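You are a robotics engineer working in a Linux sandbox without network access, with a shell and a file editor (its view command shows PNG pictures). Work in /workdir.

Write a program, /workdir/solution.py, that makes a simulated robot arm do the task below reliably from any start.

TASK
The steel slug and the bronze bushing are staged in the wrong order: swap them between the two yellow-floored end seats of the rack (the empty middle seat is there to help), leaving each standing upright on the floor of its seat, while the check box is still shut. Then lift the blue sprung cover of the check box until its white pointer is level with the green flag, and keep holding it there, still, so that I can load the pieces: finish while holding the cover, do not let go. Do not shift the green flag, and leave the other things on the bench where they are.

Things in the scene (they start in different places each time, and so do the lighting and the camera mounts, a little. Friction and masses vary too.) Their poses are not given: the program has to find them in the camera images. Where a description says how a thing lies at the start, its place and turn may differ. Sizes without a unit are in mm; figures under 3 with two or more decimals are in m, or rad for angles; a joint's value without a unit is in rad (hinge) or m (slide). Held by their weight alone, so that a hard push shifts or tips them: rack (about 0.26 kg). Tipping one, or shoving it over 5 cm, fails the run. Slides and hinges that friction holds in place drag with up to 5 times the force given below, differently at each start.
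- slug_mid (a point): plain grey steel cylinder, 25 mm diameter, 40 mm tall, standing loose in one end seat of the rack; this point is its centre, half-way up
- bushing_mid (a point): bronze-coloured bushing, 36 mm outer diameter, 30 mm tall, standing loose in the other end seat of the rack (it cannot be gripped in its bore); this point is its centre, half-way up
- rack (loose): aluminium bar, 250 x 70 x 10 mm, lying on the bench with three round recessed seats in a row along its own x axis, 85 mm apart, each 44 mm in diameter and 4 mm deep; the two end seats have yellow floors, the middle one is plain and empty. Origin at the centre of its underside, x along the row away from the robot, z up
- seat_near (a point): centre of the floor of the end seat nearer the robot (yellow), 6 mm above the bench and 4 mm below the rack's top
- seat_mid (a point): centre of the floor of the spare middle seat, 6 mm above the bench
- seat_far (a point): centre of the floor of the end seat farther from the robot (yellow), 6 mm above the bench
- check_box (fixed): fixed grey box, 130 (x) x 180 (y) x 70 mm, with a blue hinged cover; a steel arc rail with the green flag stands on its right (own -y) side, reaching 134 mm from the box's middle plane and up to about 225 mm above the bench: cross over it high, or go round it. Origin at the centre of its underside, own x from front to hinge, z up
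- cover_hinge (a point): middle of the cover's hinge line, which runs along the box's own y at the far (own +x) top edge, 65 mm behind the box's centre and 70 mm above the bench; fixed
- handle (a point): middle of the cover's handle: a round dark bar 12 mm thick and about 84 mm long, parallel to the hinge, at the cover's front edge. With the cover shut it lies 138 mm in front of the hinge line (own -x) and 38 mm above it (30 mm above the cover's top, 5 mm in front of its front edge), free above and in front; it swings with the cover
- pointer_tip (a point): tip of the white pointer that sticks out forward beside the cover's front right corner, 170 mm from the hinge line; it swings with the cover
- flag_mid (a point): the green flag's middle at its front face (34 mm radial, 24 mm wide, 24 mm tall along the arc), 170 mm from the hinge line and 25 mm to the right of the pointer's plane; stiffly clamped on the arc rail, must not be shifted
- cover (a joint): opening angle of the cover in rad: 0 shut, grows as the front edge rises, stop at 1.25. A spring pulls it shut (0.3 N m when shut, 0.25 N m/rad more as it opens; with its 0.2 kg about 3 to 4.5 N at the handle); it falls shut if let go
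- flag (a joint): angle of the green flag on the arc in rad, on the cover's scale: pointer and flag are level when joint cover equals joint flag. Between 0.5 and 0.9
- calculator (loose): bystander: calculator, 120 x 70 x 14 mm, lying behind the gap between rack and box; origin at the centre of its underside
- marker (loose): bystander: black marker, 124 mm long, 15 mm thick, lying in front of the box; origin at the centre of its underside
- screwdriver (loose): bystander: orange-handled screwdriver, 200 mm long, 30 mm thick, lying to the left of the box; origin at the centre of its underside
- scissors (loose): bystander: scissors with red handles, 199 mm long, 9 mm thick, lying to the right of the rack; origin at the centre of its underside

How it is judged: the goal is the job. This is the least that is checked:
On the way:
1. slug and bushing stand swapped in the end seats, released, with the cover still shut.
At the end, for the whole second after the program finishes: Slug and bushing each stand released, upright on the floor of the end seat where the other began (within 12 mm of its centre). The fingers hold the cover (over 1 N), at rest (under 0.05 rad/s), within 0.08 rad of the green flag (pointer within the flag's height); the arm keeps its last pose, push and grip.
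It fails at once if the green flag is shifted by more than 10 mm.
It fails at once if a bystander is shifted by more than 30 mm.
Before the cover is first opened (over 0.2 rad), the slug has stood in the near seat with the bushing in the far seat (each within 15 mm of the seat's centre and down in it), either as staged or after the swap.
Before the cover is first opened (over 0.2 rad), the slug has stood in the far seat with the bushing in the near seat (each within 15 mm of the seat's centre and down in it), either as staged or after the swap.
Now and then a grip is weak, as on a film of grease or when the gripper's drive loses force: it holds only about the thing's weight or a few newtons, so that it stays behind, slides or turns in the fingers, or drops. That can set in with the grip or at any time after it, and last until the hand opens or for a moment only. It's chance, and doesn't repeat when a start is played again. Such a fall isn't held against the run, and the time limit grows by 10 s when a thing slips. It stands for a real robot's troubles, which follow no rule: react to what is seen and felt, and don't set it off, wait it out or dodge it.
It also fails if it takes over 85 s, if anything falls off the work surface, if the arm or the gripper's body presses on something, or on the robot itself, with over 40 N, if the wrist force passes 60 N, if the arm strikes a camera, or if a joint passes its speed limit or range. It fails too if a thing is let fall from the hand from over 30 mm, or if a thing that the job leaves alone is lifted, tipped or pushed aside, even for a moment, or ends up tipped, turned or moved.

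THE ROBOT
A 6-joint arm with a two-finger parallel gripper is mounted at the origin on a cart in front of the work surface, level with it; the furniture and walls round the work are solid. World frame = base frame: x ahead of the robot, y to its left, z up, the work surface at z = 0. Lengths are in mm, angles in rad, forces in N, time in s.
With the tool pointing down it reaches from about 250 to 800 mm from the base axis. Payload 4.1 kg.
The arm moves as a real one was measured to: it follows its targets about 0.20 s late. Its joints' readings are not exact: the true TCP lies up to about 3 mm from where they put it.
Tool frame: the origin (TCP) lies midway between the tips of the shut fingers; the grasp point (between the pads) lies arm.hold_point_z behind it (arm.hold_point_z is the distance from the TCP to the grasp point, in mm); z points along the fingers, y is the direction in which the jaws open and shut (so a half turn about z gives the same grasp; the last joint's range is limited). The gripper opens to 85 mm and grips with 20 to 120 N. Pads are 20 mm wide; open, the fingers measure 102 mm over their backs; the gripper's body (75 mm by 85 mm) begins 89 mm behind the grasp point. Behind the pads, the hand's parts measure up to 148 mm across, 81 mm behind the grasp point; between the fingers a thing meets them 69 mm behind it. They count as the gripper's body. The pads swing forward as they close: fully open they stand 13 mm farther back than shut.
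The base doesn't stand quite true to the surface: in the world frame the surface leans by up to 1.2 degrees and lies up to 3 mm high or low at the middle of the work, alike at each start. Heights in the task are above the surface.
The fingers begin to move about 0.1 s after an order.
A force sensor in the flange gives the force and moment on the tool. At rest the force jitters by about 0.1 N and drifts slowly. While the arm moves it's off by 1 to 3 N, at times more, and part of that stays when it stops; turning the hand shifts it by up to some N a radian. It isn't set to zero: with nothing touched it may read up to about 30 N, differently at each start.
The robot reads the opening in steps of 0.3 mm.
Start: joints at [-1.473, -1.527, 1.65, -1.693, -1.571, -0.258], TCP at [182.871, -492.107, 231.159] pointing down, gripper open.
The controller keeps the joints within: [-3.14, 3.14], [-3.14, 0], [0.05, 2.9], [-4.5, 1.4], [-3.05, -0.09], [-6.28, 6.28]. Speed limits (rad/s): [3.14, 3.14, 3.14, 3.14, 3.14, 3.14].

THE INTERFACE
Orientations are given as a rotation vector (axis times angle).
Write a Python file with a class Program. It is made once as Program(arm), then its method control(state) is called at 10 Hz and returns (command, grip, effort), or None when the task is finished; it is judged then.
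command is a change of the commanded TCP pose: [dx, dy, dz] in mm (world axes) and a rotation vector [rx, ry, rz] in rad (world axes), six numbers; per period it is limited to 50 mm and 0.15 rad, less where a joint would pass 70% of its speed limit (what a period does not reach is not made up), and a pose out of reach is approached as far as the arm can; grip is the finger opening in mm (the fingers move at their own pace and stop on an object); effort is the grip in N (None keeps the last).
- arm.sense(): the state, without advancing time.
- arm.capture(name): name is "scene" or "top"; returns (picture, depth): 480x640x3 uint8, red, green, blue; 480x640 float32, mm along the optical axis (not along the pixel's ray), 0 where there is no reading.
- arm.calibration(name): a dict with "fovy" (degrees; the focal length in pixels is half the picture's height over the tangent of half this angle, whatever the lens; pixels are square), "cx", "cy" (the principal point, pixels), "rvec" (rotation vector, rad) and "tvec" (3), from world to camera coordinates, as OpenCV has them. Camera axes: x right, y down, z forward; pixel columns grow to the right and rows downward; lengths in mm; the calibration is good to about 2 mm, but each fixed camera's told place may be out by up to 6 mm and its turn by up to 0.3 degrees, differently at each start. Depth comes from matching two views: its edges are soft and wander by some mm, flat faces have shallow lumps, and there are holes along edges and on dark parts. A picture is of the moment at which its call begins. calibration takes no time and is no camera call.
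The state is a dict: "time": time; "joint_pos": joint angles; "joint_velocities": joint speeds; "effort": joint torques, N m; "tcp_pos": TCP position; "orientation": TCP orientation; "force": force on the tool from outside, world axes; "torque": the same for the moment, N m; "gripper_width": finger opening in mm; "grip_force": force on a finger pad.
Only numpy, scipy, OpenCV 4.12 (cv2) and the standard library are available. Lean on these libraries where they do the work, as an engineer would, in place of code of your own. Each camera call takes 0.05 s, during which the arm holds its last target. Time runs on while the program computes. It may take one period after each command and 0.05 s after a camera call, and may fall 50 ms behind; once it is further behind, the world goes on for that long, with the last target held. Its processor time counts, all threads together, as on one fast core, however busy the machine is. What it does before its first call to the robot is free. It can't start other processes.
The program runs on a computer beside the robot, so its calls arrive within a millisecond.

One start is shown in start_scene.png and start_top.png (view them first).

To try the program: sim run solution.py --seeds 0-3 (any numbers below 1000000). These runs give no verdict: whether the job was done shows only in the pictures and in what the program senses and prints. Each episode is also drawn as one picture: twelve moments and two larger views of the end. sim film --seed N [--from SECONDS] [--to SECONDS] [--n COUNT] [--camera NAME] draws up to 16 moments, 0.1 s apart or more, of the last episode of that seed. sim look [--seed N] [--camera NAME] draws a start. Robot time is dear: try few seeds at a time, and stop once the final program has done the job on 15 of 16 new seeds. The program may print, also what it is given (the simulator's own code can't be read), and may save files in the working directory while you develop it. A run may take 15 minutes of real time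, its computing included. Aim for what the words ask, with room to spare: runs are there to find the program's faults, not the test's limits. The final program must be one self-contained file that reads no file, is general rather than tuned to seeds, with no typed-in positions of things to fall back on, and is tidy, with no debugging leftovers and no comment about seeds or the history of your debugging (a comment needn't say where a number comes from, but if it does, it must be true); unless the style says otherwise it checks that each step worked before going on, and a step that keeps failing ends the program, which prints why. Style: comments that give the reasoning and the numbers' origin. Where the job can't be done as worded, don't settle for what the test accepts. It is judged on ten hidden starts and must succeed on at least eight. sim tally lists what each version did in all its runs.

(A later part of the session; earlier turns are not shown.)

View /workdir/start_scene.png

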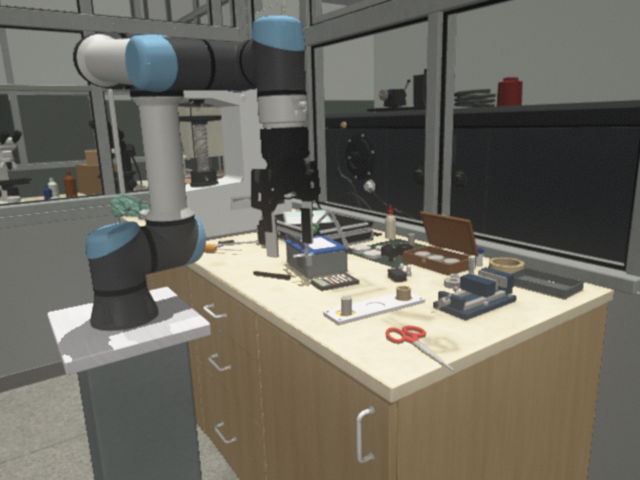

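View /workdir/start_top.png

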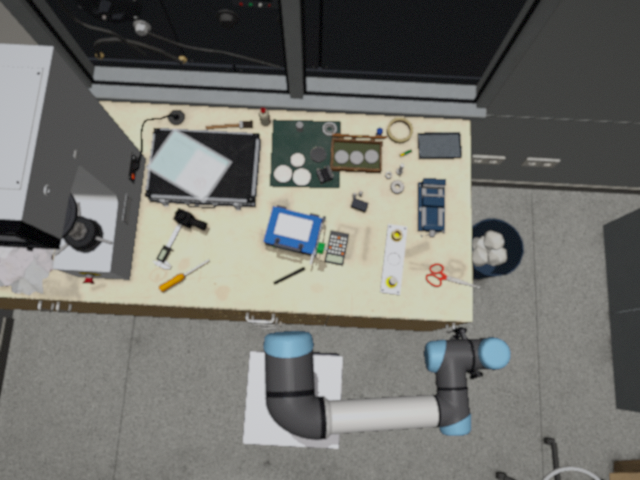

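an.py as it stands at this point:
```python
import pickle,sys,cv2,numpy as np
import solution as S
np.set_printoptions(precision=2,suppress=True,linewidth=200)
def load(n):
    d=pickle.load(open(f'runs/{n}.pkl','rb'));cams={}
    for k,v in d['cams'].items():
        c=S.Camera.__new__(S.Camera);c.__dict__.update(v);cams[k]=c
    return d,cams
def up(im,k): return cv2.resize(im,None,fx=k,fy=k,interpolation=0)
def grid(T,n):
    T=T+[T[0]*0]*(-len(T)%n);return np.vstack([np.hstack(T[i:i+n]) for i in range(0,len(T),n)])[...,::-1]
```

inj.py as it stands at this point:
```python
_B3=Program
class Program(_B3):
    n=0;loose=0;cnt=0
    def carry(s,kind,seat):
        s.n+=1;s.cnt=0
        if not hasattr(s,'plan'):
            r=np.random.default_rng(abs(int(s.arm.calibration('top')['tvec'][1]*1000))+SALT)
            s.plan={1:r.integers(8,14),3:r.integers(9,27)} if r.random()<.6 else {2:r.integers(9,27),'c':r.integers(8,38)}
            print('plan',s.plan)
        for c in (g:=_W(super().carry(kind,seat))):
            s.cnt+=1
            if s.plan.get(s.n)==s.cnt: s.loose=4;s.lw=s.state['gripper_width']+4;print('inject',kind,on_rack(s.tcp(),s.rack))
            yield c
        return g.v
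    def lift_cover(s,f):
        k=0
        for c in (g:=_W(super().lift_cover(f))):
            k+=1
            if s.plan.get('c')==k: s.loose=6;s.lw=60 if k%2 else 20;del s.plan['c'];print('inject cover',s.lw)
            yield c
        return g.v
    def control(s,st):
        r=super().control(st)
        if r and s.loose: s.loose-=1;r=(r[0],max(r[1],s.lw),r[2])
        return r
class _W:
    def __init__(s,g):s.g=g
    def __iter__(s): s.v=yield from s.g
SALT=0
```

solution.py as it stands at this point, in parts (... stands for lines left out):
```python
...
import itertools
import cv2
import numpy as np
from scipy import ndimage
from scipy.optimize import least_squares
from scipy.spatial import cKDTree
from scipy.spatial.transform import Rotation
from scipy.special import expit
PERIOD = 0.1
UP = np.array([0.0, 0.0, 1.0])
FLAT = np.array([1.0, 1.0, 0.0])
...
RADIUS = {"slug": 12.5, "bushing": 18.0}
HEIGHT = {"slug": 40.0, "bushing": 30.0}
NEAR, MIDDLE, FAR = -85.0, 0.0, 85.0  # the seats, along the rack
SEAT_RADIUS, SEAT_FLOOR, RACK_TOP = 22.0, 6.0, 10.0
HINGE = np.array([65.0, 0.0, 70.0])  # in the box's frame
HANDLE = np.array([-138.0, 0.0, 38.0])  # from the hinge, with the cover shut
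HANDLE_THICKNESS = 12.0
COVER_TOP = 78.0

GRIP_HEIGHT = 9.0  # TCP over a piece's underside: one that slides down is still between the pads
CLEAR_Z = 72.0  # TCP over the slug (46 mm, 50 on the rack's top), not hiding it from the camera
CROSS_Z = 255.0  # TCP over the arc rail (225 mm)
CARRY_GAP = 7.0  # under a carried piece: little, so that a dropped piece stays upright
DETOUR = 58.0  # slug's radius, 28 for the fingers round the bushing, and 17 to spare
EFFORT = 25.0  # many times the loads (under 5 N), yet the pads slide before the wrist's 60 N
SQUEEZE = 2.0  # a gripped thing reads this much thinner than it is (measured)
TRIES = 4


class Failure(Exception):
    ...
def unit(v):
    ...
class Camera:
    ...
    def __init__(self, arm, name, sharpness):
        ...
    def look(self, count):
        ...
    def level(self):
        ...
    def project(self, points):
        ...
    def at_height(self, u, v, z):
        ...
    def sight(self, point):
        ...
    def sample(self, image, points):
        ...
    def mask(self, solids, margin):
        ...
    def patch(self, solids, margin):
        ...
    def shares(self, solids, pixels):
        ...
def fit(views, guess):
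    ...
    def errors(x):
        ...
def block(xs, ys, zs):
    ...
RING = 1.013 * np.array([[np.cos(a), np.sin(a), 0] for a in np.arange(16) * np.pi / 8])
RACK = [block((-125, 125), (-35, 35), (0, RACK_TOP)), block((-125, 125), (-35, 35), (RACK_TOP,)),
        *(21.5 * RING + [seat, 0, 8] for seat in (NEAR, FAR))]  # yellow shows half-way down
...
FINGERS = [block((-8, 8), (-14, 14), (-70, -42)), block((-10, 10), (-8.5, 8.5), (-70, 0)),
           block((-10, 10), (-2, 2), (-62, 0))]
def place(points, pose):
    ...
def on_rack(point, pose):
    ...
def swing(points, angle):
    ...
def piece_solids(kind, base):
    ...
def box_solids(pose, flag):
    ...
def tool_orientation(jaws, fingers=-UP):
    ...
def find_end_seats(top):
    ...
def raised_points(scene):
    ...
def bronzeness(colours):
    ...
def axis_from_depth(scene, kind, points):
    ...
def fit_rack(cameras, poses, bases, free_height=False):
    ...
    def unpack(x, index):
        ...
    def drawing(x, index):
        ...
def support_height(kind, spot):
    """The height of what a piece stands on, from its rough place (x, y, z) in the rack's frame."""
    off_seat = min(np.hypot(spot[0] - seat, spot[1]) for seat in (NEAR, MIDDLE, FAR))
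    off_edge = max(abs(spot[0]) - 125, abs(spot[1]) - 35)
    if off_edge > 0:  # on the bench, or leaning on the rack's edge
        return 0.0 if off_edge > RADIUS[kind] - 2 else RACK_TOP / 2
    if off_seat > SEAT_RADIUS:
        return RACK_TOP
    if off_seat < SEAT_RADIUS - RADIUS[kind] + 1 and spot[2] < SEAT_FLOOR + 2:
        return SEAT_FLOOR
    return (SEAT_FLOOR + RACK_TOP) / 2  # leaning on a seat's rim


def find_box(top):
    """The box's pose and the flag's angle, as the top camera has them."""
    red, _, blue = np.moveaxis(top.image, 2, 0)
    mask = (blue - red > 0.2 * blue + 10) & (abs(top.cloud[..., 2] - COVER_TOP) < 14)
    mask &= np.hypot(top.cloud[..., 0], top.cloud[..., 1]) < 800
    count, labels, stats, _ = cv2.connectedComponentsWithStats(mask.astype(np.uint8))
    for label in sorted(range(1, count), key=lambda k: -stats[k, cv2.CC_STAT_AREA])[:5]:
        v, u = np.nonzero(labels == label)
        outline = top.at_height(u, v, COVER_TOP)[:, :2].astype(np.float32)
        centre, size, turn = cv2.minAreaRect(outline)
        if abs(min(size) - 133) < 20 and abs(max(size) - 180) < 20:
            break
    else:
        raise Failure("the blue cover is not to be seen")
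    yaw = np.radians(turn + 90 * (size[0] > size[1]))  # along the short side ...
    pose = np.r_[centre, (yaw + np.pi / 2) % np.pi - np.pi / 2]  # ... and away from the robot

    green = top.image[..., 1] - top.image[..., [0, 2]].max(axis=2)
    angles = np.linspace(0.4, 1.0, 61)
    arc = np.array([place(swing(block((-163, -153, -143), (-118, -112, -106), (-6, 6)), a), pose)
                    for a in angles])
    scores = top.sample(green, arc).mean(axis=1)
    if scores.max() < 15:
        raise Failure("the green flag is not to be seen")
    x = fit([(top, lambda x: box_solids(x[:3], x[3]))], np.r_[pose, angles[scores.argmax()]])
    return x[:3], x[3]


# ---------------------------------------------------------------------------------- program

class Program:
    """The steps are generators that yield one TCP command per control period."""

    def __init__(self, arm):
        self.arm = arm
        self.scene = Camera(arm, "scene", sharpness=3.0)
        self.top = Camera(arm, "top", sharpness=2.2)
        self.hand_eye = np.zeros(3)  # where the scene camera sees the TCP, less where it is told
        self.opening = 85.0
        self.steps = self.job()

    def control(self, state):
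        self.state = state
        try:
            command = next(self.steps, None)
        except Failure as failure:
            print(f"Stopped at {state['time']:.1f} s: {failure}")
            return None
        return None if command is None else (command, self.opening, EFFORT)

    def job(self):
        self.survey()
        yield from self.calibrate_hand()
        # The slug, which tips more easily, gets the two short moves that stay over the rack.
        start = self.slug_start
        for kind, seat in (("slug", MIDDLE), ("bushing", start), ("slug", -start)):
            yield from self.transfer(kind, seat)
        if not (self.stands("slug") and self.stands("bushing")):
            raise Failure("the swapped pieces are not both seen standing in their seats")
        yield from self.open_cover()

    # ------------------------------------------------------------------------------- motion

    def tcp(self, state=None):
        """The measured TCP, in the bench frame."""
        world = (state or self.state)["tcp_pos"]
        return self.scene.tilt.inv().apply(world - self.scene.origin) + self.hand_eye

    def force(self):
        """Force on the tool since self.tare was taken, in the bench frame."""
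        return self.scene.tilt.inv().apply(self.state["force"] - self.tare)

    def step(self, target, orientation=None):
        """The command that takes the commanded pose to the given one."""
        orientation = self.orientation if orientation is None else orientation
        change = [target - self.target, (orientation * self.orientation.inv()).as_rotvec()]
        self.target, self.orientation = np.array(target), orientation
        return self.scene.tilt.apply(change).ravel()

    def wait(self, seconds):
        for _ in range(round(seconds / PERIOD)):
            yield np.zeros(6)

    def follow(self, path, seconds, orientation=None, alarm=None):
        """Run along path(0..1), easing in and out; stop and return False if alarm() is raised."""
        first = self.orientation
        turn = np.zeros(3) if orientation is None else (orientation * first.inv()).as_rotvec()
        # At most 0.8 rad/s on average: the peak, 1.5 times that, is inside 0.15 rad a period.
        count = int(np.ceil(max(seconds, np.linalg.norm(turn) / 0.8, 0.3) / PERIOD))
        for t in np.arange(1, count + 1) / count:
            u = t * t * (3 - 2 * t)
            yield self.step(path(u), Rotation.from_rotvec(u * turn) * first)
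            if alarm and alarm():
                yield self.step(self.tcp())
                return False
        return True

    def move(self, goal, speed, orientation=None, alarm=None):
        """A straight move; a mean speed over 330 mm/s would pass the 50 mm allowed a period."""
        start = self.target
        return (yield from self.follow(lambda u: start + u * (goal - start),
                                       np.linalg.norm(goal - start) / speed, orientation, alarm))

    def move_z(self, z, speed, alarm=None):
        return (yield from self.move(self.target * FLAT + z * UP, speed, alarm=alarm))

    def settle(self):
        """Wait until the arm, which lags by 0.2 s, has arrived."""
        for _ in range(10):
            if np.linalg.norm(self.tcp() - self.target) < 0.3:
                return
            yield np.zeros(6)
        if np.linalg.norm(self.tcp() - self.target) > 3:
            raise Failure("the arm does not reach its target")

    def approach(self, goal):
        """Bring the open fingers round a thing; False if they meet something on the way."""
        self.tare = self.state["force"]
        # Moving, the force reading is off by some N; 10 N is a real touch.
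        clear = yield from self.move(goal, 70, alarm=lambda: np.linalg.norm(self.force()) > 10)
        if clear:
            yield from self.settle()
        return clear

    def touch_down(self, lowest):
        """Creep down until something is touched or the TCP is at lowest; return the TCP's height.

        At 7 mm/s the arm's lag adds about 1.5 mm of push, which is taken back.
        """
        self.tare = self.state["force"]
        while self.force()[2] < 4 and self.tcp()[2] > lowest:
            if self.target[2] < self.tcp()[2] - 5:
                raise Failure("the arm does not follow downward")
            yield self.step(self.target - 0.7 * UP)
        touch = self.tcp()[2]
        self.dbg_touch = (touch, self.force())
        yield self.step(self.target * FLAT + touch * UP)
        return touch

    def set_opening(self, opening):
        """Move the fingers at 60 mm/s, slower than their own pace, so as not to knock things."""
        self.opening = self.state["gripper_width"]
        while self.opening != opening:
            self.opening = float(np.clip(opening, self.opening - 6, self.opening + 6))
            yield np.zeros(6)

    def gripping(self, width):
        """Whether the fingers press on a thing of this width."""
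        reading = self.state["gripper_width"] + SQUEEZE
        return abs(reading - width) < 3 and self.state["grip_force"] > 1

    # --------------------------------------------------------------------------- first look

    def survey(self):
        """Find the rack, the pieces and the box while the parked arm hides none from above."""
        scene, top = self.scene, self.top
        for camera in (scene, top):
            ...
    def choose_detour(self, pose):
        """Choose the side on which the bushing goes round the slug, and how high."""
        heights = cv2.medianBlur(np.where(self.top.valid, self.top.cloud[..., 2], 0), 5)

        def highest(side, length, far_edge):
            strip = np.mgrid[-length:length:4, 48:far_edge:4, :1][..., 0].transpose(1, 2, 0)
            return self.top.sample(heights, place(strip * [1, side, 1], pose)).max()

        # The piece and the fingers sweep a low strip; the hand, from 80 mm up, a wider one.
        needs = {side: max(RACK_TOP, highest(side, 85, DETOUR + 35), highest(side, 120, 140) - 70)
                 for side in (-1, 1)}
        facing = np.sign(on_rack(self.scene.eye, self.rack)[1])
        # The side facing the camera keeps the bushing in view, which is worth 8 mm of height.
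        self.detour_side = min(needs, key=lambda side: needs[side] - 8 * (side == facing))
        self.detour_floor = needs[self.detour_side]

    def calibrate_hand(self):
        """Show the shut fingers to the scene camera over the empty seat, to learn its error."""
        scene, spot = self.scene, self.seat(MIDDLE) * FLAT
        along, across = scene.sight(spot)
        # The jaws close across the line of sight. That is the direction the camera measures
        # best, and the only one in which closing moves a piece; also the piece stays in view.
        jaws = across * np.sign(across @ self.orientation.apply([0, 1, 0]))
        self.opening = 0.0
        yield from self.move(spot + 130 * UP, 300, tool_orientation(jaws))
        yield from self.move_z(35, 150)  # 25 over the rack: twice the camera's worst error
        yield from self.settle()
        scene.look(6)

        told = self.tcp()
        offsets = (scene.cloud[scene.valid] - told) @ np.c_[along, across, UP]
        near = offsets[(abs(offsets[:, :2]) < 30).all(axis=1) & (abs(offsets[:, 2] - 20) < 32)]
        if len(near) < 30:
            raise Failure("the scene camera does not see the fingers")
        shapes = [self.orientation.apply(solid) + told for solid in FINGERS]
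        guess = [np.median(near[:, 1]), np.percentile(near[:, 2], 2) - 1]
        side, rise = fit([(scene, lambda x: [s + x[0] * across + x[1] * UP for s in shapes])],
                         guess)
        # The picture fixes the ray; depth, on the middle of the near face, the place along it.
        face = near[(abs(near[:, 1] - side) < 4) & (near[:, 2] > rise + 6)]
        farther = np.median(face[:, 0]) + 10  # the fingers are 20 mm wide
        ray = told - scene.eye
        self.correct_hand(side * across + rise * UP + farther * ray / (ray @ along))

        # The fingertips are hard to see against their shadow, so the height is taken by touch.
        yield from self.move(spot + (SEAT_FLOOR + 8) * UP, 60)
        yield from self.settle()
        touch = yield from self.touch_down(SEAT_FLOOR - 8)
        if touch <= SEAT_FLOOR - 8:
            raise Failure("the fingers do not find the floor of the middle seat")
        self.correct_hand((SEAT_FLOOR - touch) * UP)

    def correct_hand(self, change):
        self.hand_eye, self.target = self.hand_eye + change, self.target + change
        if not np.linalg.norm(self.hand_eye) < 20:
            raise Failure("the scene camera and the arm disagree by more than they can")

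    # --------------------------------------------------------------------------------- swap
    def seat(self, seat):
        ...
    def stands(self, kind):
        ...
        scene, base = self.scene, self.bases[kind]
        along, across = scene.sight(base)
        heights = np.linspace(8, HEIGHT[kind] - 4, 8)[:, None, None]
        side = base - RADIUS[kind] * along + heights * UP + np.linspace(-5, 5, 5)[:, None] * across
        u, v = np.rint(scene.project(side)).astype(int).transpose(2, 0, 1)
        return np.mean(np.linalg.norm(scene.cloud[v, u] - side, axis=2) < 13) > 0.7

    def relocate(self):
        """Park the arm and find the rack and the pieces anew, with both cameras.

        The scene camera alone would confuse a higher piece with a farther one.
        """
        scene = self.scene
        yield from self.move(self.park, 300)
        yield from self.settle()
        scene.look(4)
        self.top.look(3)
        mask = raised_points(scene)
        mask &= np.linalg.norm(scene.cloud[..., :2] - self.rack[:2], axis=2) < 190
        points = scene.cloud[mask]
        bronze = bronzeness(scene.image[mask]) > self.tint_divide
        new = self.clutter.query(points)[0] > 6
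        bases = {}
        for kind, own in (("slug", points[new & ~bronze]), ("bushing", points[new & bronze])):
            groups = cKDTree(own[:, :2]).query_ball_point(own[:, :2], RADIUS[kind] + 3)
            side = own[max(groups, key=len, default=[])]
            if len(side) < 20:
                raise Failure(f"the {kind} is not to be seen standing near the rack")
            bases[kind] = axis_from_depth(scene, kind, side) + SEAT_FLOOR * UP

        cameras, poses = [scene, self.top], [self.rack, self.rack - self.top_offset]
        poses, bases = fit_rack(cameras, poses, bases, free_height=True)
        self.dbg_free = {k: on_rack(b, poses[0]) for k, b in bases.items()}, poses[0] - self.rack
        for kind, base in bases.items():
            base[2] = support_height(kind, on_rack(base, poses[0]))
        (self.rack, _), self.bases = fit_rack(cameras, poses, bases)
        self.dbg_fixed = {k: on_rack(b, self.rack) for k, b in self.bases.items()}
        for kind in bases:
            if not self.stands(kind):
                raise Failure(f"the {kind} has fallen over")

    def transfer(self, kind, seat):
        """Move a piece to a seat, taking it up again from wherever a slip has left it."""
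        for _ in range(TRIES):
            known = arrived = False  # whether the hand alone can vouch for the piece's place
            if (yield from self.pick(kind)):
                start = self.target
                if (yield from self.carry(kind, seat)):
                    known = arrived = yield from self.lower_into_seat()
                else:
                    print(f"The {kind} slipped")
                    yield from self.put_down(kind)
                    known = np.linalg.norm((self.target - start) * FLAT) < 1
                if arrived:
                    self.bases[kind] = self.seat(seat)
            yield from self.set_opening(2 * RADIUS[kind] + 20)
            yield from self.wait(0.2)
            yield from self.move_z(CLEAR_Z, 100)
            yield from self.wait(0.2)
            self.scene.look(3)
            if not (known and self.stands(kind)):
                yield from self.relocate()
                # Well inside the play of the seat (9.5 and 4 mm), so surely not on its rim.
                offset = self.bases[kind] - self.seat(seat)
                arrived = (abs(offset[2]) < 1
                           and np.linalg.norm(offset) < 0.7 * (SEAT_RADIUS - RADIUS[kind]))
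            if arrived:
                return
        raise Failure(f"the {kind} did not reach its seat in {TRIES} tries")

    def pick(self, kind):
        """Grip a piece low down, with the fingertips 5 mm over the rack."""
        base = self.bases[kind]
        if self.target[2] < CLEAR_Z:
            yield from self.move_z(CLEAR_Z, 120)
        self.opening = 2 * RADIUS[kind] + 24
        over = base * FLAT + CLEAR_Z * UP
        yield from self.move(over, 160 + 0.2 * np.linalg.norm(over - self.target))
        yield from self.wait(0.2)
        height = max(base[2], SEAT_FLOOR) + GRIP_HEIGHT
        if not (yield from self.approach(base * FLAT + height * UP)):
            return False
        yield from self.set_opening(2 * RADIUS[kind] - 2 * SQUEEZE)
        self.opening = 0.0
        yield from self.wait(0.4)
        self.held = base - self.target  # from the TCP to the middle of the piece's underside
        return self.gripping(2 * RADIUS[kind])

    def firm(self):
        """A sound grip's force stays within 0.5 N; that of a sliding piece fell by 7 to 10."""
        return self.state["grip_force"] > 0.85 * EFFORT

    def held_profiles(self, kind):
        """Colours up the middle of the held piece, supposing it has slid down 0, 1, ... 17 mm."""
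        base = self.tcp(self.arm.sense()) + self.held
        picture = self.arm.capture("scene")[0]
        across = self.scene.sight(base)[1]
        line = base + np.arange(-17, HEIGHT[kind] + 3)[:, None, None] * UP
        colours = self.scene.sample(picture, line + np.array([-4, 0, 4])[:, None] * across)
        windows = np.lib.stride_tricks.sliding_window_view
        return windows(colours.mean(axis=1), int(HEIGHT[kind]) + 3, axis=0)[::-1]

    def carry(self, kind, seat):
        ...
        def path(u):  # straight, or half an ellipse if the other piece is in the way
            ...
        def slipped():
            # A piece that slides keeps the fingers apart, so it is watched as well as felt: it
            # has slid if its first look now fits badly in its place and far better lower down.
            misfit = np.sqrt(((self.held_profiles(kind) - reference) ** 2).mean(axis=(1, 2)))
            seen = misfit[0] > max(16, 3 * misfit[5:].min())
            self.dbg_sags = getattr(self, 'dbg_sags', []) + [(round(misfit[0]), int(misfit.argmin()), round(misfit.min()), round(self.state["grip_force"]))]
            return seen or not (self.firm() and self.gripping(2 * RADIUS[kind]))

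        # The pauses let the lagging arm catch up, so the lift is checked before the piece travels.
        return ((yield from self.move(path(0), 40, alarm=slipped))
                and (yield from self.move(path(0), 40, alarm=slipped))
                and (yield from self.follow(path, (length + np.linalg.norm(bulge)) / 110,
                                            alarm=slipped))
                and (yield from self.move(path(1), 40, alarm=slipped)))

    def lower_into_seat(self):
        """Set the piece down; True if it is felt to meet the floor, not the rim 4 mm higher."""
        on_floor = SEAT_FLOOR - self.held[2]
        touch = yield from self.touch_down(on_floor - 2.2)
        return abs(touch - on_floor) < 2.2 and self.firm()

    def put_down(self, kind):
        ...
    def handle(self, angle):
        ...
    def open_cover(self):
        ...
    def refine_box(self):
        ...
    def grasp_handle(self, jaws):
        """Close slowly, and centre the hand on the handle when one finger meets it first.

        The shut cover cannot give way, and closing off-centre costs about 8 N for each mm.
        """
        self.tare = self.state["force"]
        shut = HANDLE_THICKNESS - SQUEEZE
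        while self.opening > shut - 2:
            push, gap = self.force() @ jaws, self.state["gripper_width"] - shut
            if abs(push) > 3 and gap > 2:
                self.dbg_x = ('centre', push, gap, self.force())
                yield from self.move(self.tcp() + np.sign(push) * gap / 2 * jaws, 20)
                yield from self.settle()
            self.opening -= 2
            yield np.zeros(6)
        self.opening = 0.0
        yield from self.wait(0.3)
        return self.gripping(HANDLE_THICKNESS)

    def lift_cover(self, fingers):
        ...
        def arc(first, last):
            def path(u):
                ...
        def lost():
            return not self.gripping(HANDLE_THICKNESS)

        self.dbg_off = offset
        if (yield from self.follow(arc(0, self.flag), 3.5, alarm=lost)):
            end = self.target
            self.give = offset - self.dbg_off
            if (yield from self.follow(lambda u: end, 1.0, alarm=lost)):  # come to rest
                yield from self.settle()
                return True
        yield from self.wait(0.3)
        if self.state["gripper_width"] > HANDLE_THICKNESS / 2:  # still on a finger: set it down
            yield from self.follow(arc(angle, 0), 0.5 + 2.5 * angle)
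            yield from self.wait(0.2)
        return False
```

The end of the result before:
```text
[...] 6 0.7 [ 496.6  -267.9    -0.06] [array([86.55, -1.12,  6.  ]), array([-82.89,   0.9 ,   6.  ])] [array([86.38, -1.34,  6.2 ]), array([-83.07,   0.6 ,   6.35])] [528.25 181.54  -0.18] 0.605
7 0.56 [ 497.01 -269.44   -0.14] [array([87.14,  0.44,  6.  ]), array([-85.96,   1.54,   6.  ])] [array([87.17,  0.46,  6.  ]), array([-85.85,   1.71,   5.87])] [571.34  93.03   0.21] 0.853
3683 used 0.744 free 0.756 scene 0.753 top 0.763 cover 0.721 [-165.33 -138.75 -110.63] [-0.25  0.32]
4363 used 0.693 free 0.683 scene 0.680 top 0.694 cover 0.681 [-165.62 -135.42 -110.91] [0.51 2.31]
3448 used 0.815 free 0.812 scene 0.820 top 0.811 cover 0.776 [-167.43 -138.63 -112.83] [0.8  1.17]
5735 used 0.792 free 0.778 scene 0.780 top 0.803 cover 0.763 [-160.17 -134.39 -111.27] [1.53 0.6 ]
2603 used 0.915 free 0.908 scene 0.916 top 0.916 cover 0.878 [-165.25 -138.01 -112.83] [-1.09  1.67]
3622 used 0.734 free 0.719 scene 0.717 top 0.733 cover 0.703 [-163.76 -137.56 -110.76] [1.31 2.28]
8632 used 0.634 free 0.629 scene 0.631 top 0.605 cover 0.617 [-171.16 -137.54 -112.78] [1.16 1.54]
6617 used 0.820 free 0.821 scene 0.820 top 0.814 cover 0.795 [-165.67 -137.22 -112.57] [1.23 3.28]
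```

```bash
cd /workdir; cat > a9.py <<'E'
from an import *
from solution import *
T=[]
for n in sys.argv[1:]:
    d,c=load(n);sc=c['scene'];top=c['top'];f=d['flag']
    sh=[s for s in d['shots'] if s[0]=='scene'];sc.image=sh[-2][2].astype('f4');b=d['box']
    xs=fit([(sc,lambda x:box_solids(np.r_[x[:2],b[2]],x[2]))],np.r_[b[:2],f]);ps=np.r_[xs[:2],b[2]]
    for cam,im,pose,a in((sc,sh[-2][2],ps,0),(sc,sh[-1][2],ps,f),(top,[s for s in d['shots'] if s[0]=='top'][-1][2],np.r_[d['top_box'][:2],b[2]],f)):
        u,v=cam.project(place(swing([-120,-60,0],a),pose)).astype(int);k=9
        o=cv2.resize(im[v-22:v+22,u-30:u+30],None,fx=k,fy=k,interpolation=cv2.INTER_CUBIC)
        def pl(s,a,col): cv2.polylines(o,[cv2.convexHull(((cam.project(place(swing(s,a),pose))-[u-30,v-22]+.5)*k).astype('i4'))],True,col)
        pl(block((-133,0),(-90,90),(0,8)),a,(255,0,0));pl(block((-170,-136),(-124,-100),(-12,12)),f,(255,255,0));pl(block((-170,-125),(-90,-84),(-2,2)),a,(255,0,255));T.append(o)
cv2.imwrite('pics/A.png',grid(T,3))
E
python3 a9.py 3448 2603 5735 8632
```

View /workdir/pics/A.png

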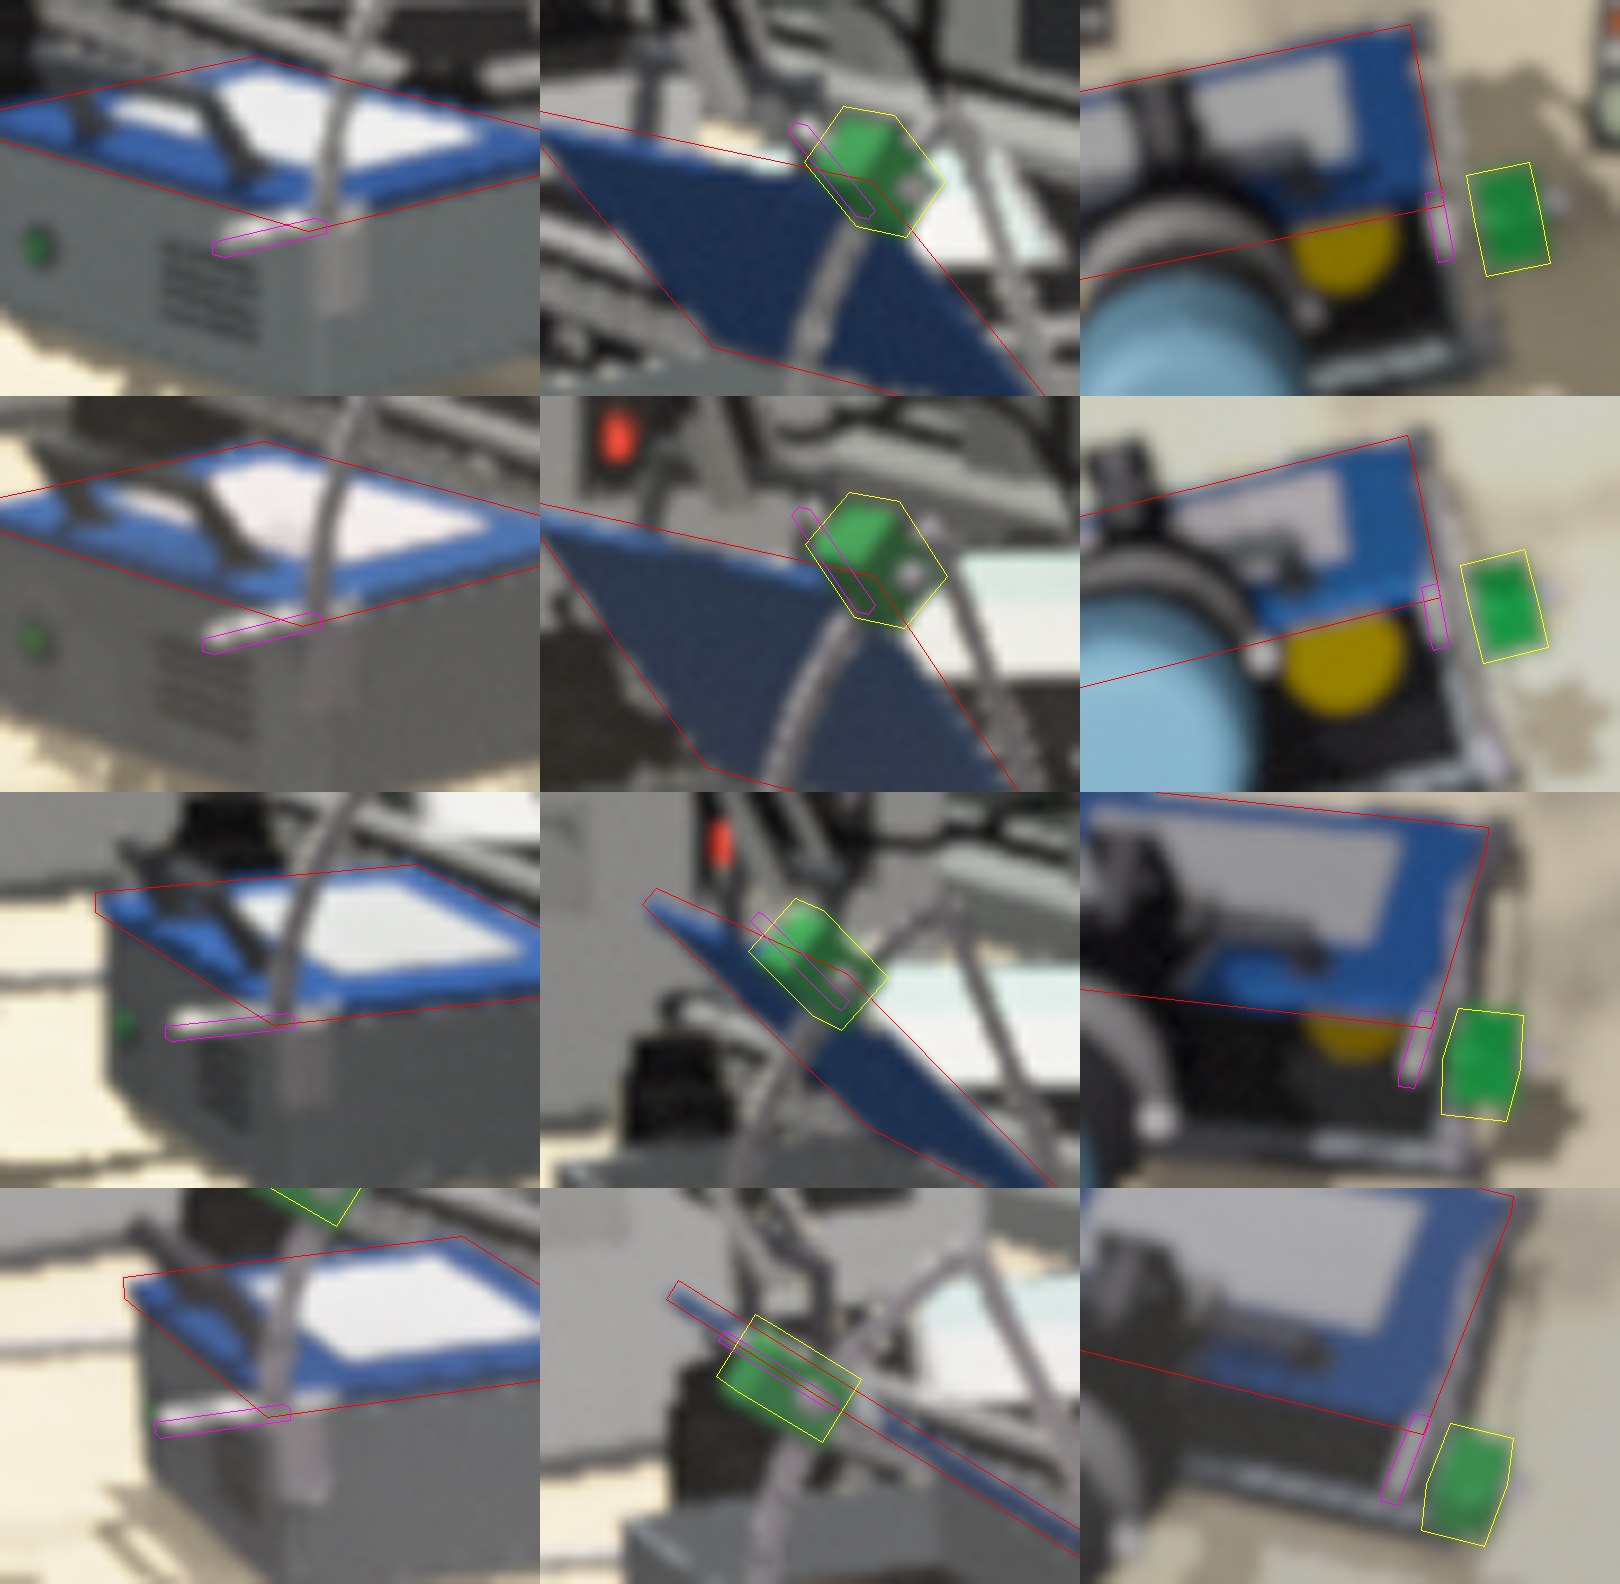

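```bash
cd /workdir; python3 - <<'E'
s=open('solution.py').read()
def sub(a,b,new):
    global s
    i=s.index(a);j=s.index(b,i) if b else len(s)
    s=s[:i]+new+s[j:]
def rep(a,b):
    global s
    assert a in s,a
    s=s.replace(a,b)
rep("TRIES = 4","TRIES = 5")
rep("from its rough place (x, y, z) in the rack's frame","from its place in the rack's frame")
rep(" + 1 and spot[2] < SEAT_FLOOR + 2:"," + 0.5:")
sub("    def gripping(","    # --------------------------------------------------------------------------- first look",'''    def gripping(self, width, extra=3):
        """Whether the fingers press firmly on a thing of this width (or up to extra more).

        A sound grip read 23 N or more in trials, and one that let a piece slide 19 N or less.
        """
        excess = self.state["gripper_width"] + SQUEEZE - width
        return -3 < excess < extra and self.state["grip_force"] > 0.8 * EFFORT

''')
rep("which is worth 8 mm of height.","so it wins a near tie.")
rep("needs[side] - 8 * (side == facing)","needs[side] - 1.5 * (side == facing)")
sub("        side, rise = fit(","    def correct_hand",'''        side, rise = fit([(scene, lambda x: [s + x[0] * across + x[1] * UP for s in shapes])], guess)
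        # The picture gives the error across the line of sight; depth on the near face, along it.
        face = near[(abs(near[:, 1] - side) < 4) & (near[:, 2] > rise + 10)]
        farther = np.median(face[:, 0]) + 10  # the fingers are 20 mm wide
        self.correct_hand(side * across + farther * along)

        # The fingertips are hard to see against their shadow, so the height is taken by touch.
        yield from self.move(spot + (SEAT_FLOOR + CAMERA_ERROR) * UP, 60)
        yield from self.wait(0.2)
        touch = yield from self.touch_down(SEAT_FLOOR - CAMERA_ERROR)
        if touch <= SEAT_FLOOR - CAMERA_ERROR:
            raise Failure("the fingers do not find the floor of the middle seat")
        self.correct_hand((SEAT_FLOOR - touch) * UP)

''')
rep("CARRY_GAP =","CAMERA_ERROR = 12.0  # the scene camera's worst: 6 mm, and 0.3 degrees at 1.2 m\nCARRY_GAP =")
rep("self.move_z(35, 150)  # 25 over the rack: twice the camera's worst error","self.move_z(RACK_TOP + 2 * CAMERA_ERROR, 150)")
rep("    def relocate(self):","    def relocate(self, moved):")
rep("self.relocate()","self.relocate(kind)")
sub("        poses, bases = fit_rack(cameras, poses, bases, free_height=True)","    def transfer",'''        poses, loose = fit_rack(cameras, poses, by_depth, free_height=True)
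        rough = {kind: (by_depth[kind] + loose[kind]) / 2 for kind in loose}
        for kind, base in rough.items():
            base[2] = support_height(kind, on_rack(base, poses[0]))
        (self.rack, _), resting = fit_rack(cameras, poses, rough)
        self.dbg_free = {k: [on_rack(b[k], self.rack) for b in (by_depth, loose, resting)] for k in loose}
        for kind in resting:
            # Each estimate has its own weakness: lumps in depth, shadows, a wrong support.
            base = np.median([by_depth[kind], loose[kind], resting[kind]], axis=0)
            base[2] = resting[kind][2]
            if kind == moved or np.linalg.norm(base - self.bases[kind]) > 6:
                self.bases[kind] = base
            if not self.stands(kind):
                raise Failure(f"the {kind} has fallen over")

''')
rep("""        bases = {}
        for kind, own""","""        by_depth = {}
        for kind, own""")
rep("            bases[kind] = axis_from_depth(scene, kind, side) + SEAT_FLOOR * UP","            by_depth[kind] = axis_from_depth(scene, kind, side) + SEAT_FLOOR * UP")
sub("        return self.gripping(2 * RADIUS[kind])\n","    def held_profiles",'''        return True

    def holding(self, kind):
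        """A piece taken from a seat's rim stays askew in the fingers, and reads up to 8 mm wider."""
        return self.gripping(2 * RADIUS[kind], extra=8)

''')
rep("seen or not (self.firm() and self.gripping(2 * RADIUS[kind]))","seen or not self.holding(kind)")
rep("(yield from self.lower_into_seat())" if False else "self.lower_into_seat()","self.lower_into_seat(kind)")
rep("def lower_into_seat(self):","def lower_into_seat(self, kind):")
rep("and self.firm()","and self.holding(kind)")
sub("        yield from self.wait(0.3)\n        if self.state[\"gripper_width\"] > HANDLE_THICKNESS / 2",None,'''
        def jammed():
            # Fingers that the handle has pried apart stay so: snapping shut, they would wedge it.
            width = self.state["gripper_width"]
            self.opening = width if width > HANDLE_THICKNESS else 0.0
            return np.linalg.norm(self.force()) > 25

        jammed()
        yield from self.move(self.target, 1, alarm=jammed)
        if self.state["gripper_width"] > HANDLE_THICKNESS / 2:  # not yet fallen: set it down
            yield from self.follow(arc(angle, 0), 0.5 + 3 * angle, alarm=jammed)
            yield from self.wait(0.2)
        return False
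''')
rep("""        self.held = base - self.target  # from the TCP to the middle of the piece's underside
        return True""","""        self.held = base - self.target  # from the TCP to the middle of the piece's underside
        return self.state["gripper_width"] > RADIUS[kind]""")
open('solution.py','w').write(s)
E
(cat solution.py devtail.py cov.py; echo "SALT=0;PLAN=None;TR=0") > dev.py; sim run dev.py --seeds 7,10,11,12 | grep -v -e worst -e dbg_box -e detour -e '0.0 '
```

```text
seed 7: ran (30.47 s, 0.53 s of it while the program computed)
  peaks (forces smoothed over 0.04 s; joint_speed as a share of its limit): {'wrist_N': 46.61, 'joint_speed': 0.6}
  printed:
    3.6 hand_eye [-0.9   1.02  0.  ]
    5.9 dbg_touch (np.float64(9.386405010663129), array([-3.47,  2.95, 13.93]))
    6.0 hand_eye [-0.9   1.02 -3.39]
    (np.int64(29), np.int64(85), np.int64(3))
    The cover is not held; taking its handle again
    END 29.0 w 9.945 gf 24.4 F [-7.14  0.09 -0.71] give [-0.52 -0.09  0.3 ] flag 0.8605433389355645 q [-0.15 -1.6   2.01 -2.38 -1.42  1.25]
    runs/702.pkl
seed 10: ran (36.27 s, 0.32 s of it while the program computed)
  peaks (forces smoothed over 0.04 s; joint_speed as a share of its limit): {'wrist_N': 20.07, 'joint_speed': 0.59}
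  printed:
    3.6 hand_eye [2.15 2.11 0.  ]
    6.9 dbg_touch (np.float64(1.8993357363370538), array([-0.61,  0.52,  4.53]))
    7.0 hand_eye [2.15 2.11 4.1 ]
    (np.int64(40), np.int64(20), np.int64(3))
    13.8 dbg_x ('centre', np.float64(-7.21427732090298), 4.025, array([-9.12,  0.93,  2.04]))
    The cover is not held; taking its handle again
    27.5 dbg_x ('centre', np.float64(-6.7431127077228314), 4.025, array([-8.73,  0.59,  2.23]))
    END 34.8 w 9.945 gf 24.4 F [-7.07  2.17  0.12] give [-0.05  0.09  0.41] flag 0.8318645295643203 q [-0.02 -1.62  2.06 -2.46 -1.62  1.67]
    runs/1698.pkl
seed 11: ran (31.76 s, 0.61 s of it while the program computed)
  peaks (forces smoothed over 0.04 s; joint_speed as a share of its limit): {'wrist_N': 18.53, 'joint_speed': 0.61}
  printed:
    3.6 hand_eye [-3.49  3.17  0.  ]
    5.5 dbg_touch (np.float64(11.924479689398932), array([-3.87,  3.03, 13.1 ]))
    5.6 hand_eye [-3.49  3.17 -5.92]
    (np.int64(32), np.int64(85), np.int64(6))
    The cover is not held; taking its handle again
    END 30.3 w 9.945 gf 25.0 F [-7.17 -2.51 -1.67] give [-0.25 -0.5   0.83] flag 0.7149853070804154 q [-0.22 -1.67  2.15 -2.53 -1.43  1.31]
    runs/5596.pkl
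seed 12: ran (33.15 s, 0.4 s of it while the program computed)
  peaks (forces smoothed over 0.04 s; joint_speed as a share of its limit): {'wrist_N': 42.7, 'joint_speed': 0.6}
  printed:
    3.4 hand_eye [0.82 1.04 0.  ]
    5.5 dbg_touch (np.float64(10.742378182685487), array([-2.46,  2.04, 13.66]))
    5.6 hand_eye [ 0.82  1.04 -4.74]
    (np.int64(33), np.int64(60), np.int64(3))
    12.6 dbg_x ('centre', np.float64(-5.15978560795482), 4.025, array([-6.68, -0.16,  2.64]))
    The cover is not held; taking its handle again
    24.4 dbg_x ('centre', np.float64(-5.186166616432096), 4.025, array([-6.58, -0.43,  2.31]))
    END 31.6 w 9.945 gf 24.4 F [-6.92  1.5  -0.21] give [0.15 0.02 0.32] flag 0.9109217426966172 q [-0.2  -1.51  1.89 -2.32 -1.5   1.4 ]
    runs/6423.pkl
seed 7 drawn, picture: /workdir/pics/film_32_7.png
seed 10 drawn, picture: /workdir/pics/film_32_10.png
seed 11 drawn, picture: /workdir/pics/film_32_11.png
seed 12 drawn, picture: /workdir/pics/film_32_12.png
4 run
```

```bash
cd /workdir; python3 - <<'E'
s=open('inj.py').read()
s=s.replace("s.plan={1:r.integers(8,14),3:r.integers(9,27)} if r.random()<.6 else {2:r.integers(9,27),'c':r.integers(8,38)}","s.plan=[{1:r.integers(9,15)},{2:r.integers(11,28)},{2:r.integers(11,28)},{3:r.integers(9,15)}][r.integers(4)] if SALT else {1:9,4:14}")
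open('inj.py','w').write(s)
E
cat solution.py devtail.py inj.py > dev.py; sim run dev.py --seeds 8 | grep -v -e hand_eye -e worst -e dbg_box -e detour;  echo SALT=1 >> dev.py; sim run dev.py --seeds 13-16 | grep -v -e hand_eye -e worst -e dbg_box -e detour
```

```text
seed 8: ran (63.51 s, 1.31 s of it while the program computed)
  peaks (forces smoothed over 0.04 s; joint_speed as a share of its limit): {'wrist_N': 16.74, 'joint_speed': 0.55}
  printed:
    0.0 rack [ 501.65 -142.02    0.14]
    6.4 dbg_touch (np.float64(6.883606213492433), array([-3.61,  1.92, 10.74]))
    plan {1: 9, 4: 14}
    inject slug [-80.54   0.81  25.88]
    The slug slipped
    12.9 dbg_touch (np.float64(26.195250870531147), array([-2.79,  1.75,  8.77]))
    16.5 rack [ 501.97 -142.15    0.14]
    16.5 dbg_free {'bushing': [array([83.74, -1.56,  6.  ]), array([81.73,  0.1 ,  8.7 ]), array([84.01,  1.84,  6.  ])], 'slug': [array([-77.11,  -4.73,   6.  ]), array([-74.66,  -2.99,   6.57]), array([-73.77,  -2.12,   6.  ])]}
    25.7 dbg_touch (np.float64(15.680494502995005), array([0.07, 1.09, 7.62]))
    36.5 dbg_touch (np.float64(15.369188932319277), array([-1.25,  0.99,  6.25]))
    inject slug [64.72 -0.1  25.95]
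    The slug slipped
    44.2 dbg_touch (np.float64(26.04323883488852), array([-2.  ,  0.98,  6.12]))
    48.2 rack [ 501.87 -142.22    0.14]
    48.2 dbg_free {'slug': [array([82.1 , -2.39,  6.  ]), array([82.82, -0.2 ,  7.97]), array([83.79,  0.6 ,  6.  ])], 'bushing': [array([-86.9,  -2.4,   6. ]), array([-85.35,  -0.24,   5.98]), array([-85.16,  -0.  ,   6.  ])]}
    END 62.0 w 9.945 gf 24.4 F [-5.96  3.02 -2.05] give [-0.03  0.07  0.11] flag 0.7705356734011208 q [ 0.19 -1.65  2.12 -2.52 -1.71  1.83]
    runs/1802.pkl
seed 8 drawn, picture: /workdir/pics/film_33_8.png
1 run
seed 13: ran (62.73 s, 1.13 s of it while the program computed)
  peaks (forces smoothed over 0.04 s; joint_speed as a share of its limit): {'wrist_N': 19.62, 'joint_speed': 0.57}
  printed:
    0.0 rack [ 503.32 -234.26   -0.12]
    6.3 dbg_touch (np.float64(5.883888054025465), array([-4.31,  3.06, 15.07]))
    plan {1: np.int64(10)}
    inject slug [79.89  3.34 25.84]
    The slug slipped
    12.5 dbg_touch (np.float64(26.273132441270615), array([-0.98,  0.77,  5.06]))
    16.3 rack [ 503.84 -234.54   -0.12]
    16.3 dbg_free {'slug': [array([59.28,  2.59,  6.  ]), array([60.02,  6.23, 10.15]), array([60.07,  6.29, 10.  ])], 'bushing': [array([-88.39,  -0.77,   6.  ]), array([-86.51,   2.92,   5.63]), array([-86.78,   2.4 ,   6.  ])]}
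    25.7 dbg_touch (np.float64(15.135187567776033), array([-1.87,  1.23, 12.36]))
    36.8 dbg_touch (np.float64(15.126135517144768), array([-1.77,  1.32,  9.44]))
    45.7 dbg_touch (np.float64(15.152080296752473), array([-2.43,  2.11, 15.42]))
    53.9 dbg_x ('centre', np.float64(-4.652283290087358), 4.025, array([-6.12, -0.26,  1.34]))
    END 61.2 w 9.945 gf 25.2 F [-6.79 -0.64 -2.62] give [ 0.26 -0.03  0.1 ] flag 0.5502882560769182 q [ 0.21 -1.63  2.17 -2.6  -1.66  1.74]
    runs/3119.pkl
seed 14: ran (61.7 s, 1.3 s of it while the program computed)
  peaks (forces smoothed over 0.04 s; joint_speed as a share of its limit): {'wrist_N': 17.32, 'joint_speed': 0.58}
  printed:
    0.0 rack [ 506.41 -342.8     0.18]
    6.6 dbg_touch (np.float64(4.296561590615322), array([-3.98,  3.12, 11.69]))
    plan {3: np.int64(12)}
    14.5 dbg_touch (np.float64(15.246269712437705), array([-0.83,  1.13,  5.74]))
    25.4 dbg_touch (np.float64(15.080491807088329), array([-1.81,  2.06, 10.93]))
    inject slug [35.34 -0.04 25.83]
    The slug slipped
    33.2 dbg_touch (np.float64(26.319316788436005), array([-1.71,  1.09,  5.16]))
    36.8 rack [ 506.45 -343.09    0.18]
    36.8 dbg_free {'slug': [array([57.63, -3.91,  6.  ]), array([64.61, -0.01, 10.58]), array([64.44, -0.11, 10.  ])], 'bushing': [array([-87.12,  -1.13,   6.  ]), array([-81.77,   3.94,   2.63]), array([-84.39,   1.66,   6.  ])]}
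    45.6 dbg_touch (np.float64(15.221871263863477), array([-0.58,  0.58,  5.2 ]))
    END 60.2 w 9.945 gf 24.4 F [-6.03  1.51 -2.76] give [-0.63  0.1   0.24] flag 0.7965644613287787 q [ 0.19 -1.63  2.08 -2.47 -1.7   1.84]
    runs/4163.pkl
seed 15: ran (54.43 s, 1.28 s of it while the program computed)
  peaks (forces smoothed over 0.04 s; joint_speed as a share of its limit): {'wrist_N': 17.06, 'joint_speed': 0.55}
  printed:
    0.0 rack [ 497.29 -121.95   -0.24]
    6.8 dbg_touch (np.float64(5.520885396057834), array([-3.55,  1.44, 10.94]))
    plan {3: np.int64(14)}
    14.7 dbg_touch (np.float64(15.374393853648346), array([-0.53,  0.87,  5.86]))
    25.7 dbg_touch (np.float64(14.865039302593555), array([-1.82,  1.4 ,  9.97]))
    inject slug [64.74 -0.04 25.96]
    The slug slipped
    33.9 dbg_touch (np.float64(26.124420403864526), array([-2.04,  1.08,  6.02]))
    37.8 rack [ 497.74 -122.04   -0.24]
    37.8 dbg_free {'slug': [array([81.08, -6.85,  6.  ]), array([80.64, -3.89,  9.14]), array([82.18, -0.66,  6.  ])], 'bushing': [array([-85.25,  -2.81,   6.  ]), array([-86.76,  -3.36,   8.3 ]), array([-85.17,   1.39,   6.  ])]}
    45.6 dbg_x ('centre', np.float64(-5.841821900728226), 4.025, array([-7.74, -0.3 ,  1.74]))
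    END 52.9 w 9.945 gf 24.8 F [-6.67 -0.36 -1.95] give [-0.01 -0.1   0.28] flag 0.6019144996971698 q [-0.05 -1.71  2.22 -2.58 -1.56  1.57]
    runs/6133.pkl
seed 16: ran (87.64 s, 2.14 s of it while the program computed)
  peaks (forces smoothed over 0.04 s; joint_speed as a share of its limit): {'wrist_N': 19.32, 'joint_speed': 0.58}
  printed:
    0.0 rack [ 540.38 -275.49   -0.08]
    6.2 dbg_touch (np.float64(7.024396221895847), array([-2.99,  2.66,  9.16]))
    plan {1: np.int64(9)}
    inject slug [80.56  2.   25.84]
    The slug slipped
    12.5 dbg_touch (np.float64(26.278089756250715), array([-0.66,  0.77,  4.39]))
    16.2 rack [ 540.51 -275.57   -0.08]
    16.2 dbg_free {'slug': [array([73.41, -2.06,  6.  ]), array([72.97,  2.69,  8.32]), array([72.99,  2.95,  8.  ])], 'bushing': [array([-85.87,  -4.39,   6.  ]), array([-84.07,  -1.28,   5.9 ]), array([-84.12,  -1.33,   6.  ])]}
    The slug slipped
    24.7 dbg_touch (np.float64(21.919233754904504), array([-0.87,  0.12,  5.97]))
    28.5 rack [ 540.64 -275.51   -0.08]
    28.5 dbg_free {'slug': [array([29.84, -3.15,  6.  ]), array([32.49,  0.4 ,  8.9 ]), array([31.86, -0.55, 10.  ])], 'bushing': [array([-85.81,  -5.27,   6.  ]), array([-83.8 ,  -0.65,   5.62]), array([-84.19,  -1.22,   6.  ])]}
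    The slug slipped
    37.7 dbg_touch (np.float64(12.651144550877426), array([0.64, 0.1 , 1.04]))
    The slug slipped
    43.1 dbg_touch (np.float64(24.82725978684209), array([-1.1 ,  0.52,  6.  ]))
    50.9 dbg_touch (np.float64(15.11107810357983), array([-1.96,  1.4 ,  9.86]))
    61.7 dbg_touch (np.float64(15.38912197229559), array([-1.13,  0.69,  5.82]))
    70.7 dbg_touch (np.float64(15.121850615894127), array([-2.37,  1.56, 12.78]))
    78.8 dbg_x ('centre', np.float64(-5.247998973399367), 4.025, array([-7.31, -1.04,  2.3 ]))
    END 86.1 w 9.945 gf 24.8 F [-6.28  2.45 -3.29] give [0.15 0.21 0.2 ] flag 0.5920987695118685 q [-0.   -1.75  2.25 -2.57 -1.53  1.52]
    runs/6115.pkl
seed 13 drawn, picture: /workdir/pics/film_37_13.png
seed 14 drawn, picture: /workdir/pics/film_37_14.png
seed 15 drawn, picture: /workdir/pics/film_37_15.png
seed 16 drawn, picture: /workdir/pics/film_37_16.png
4 run
```

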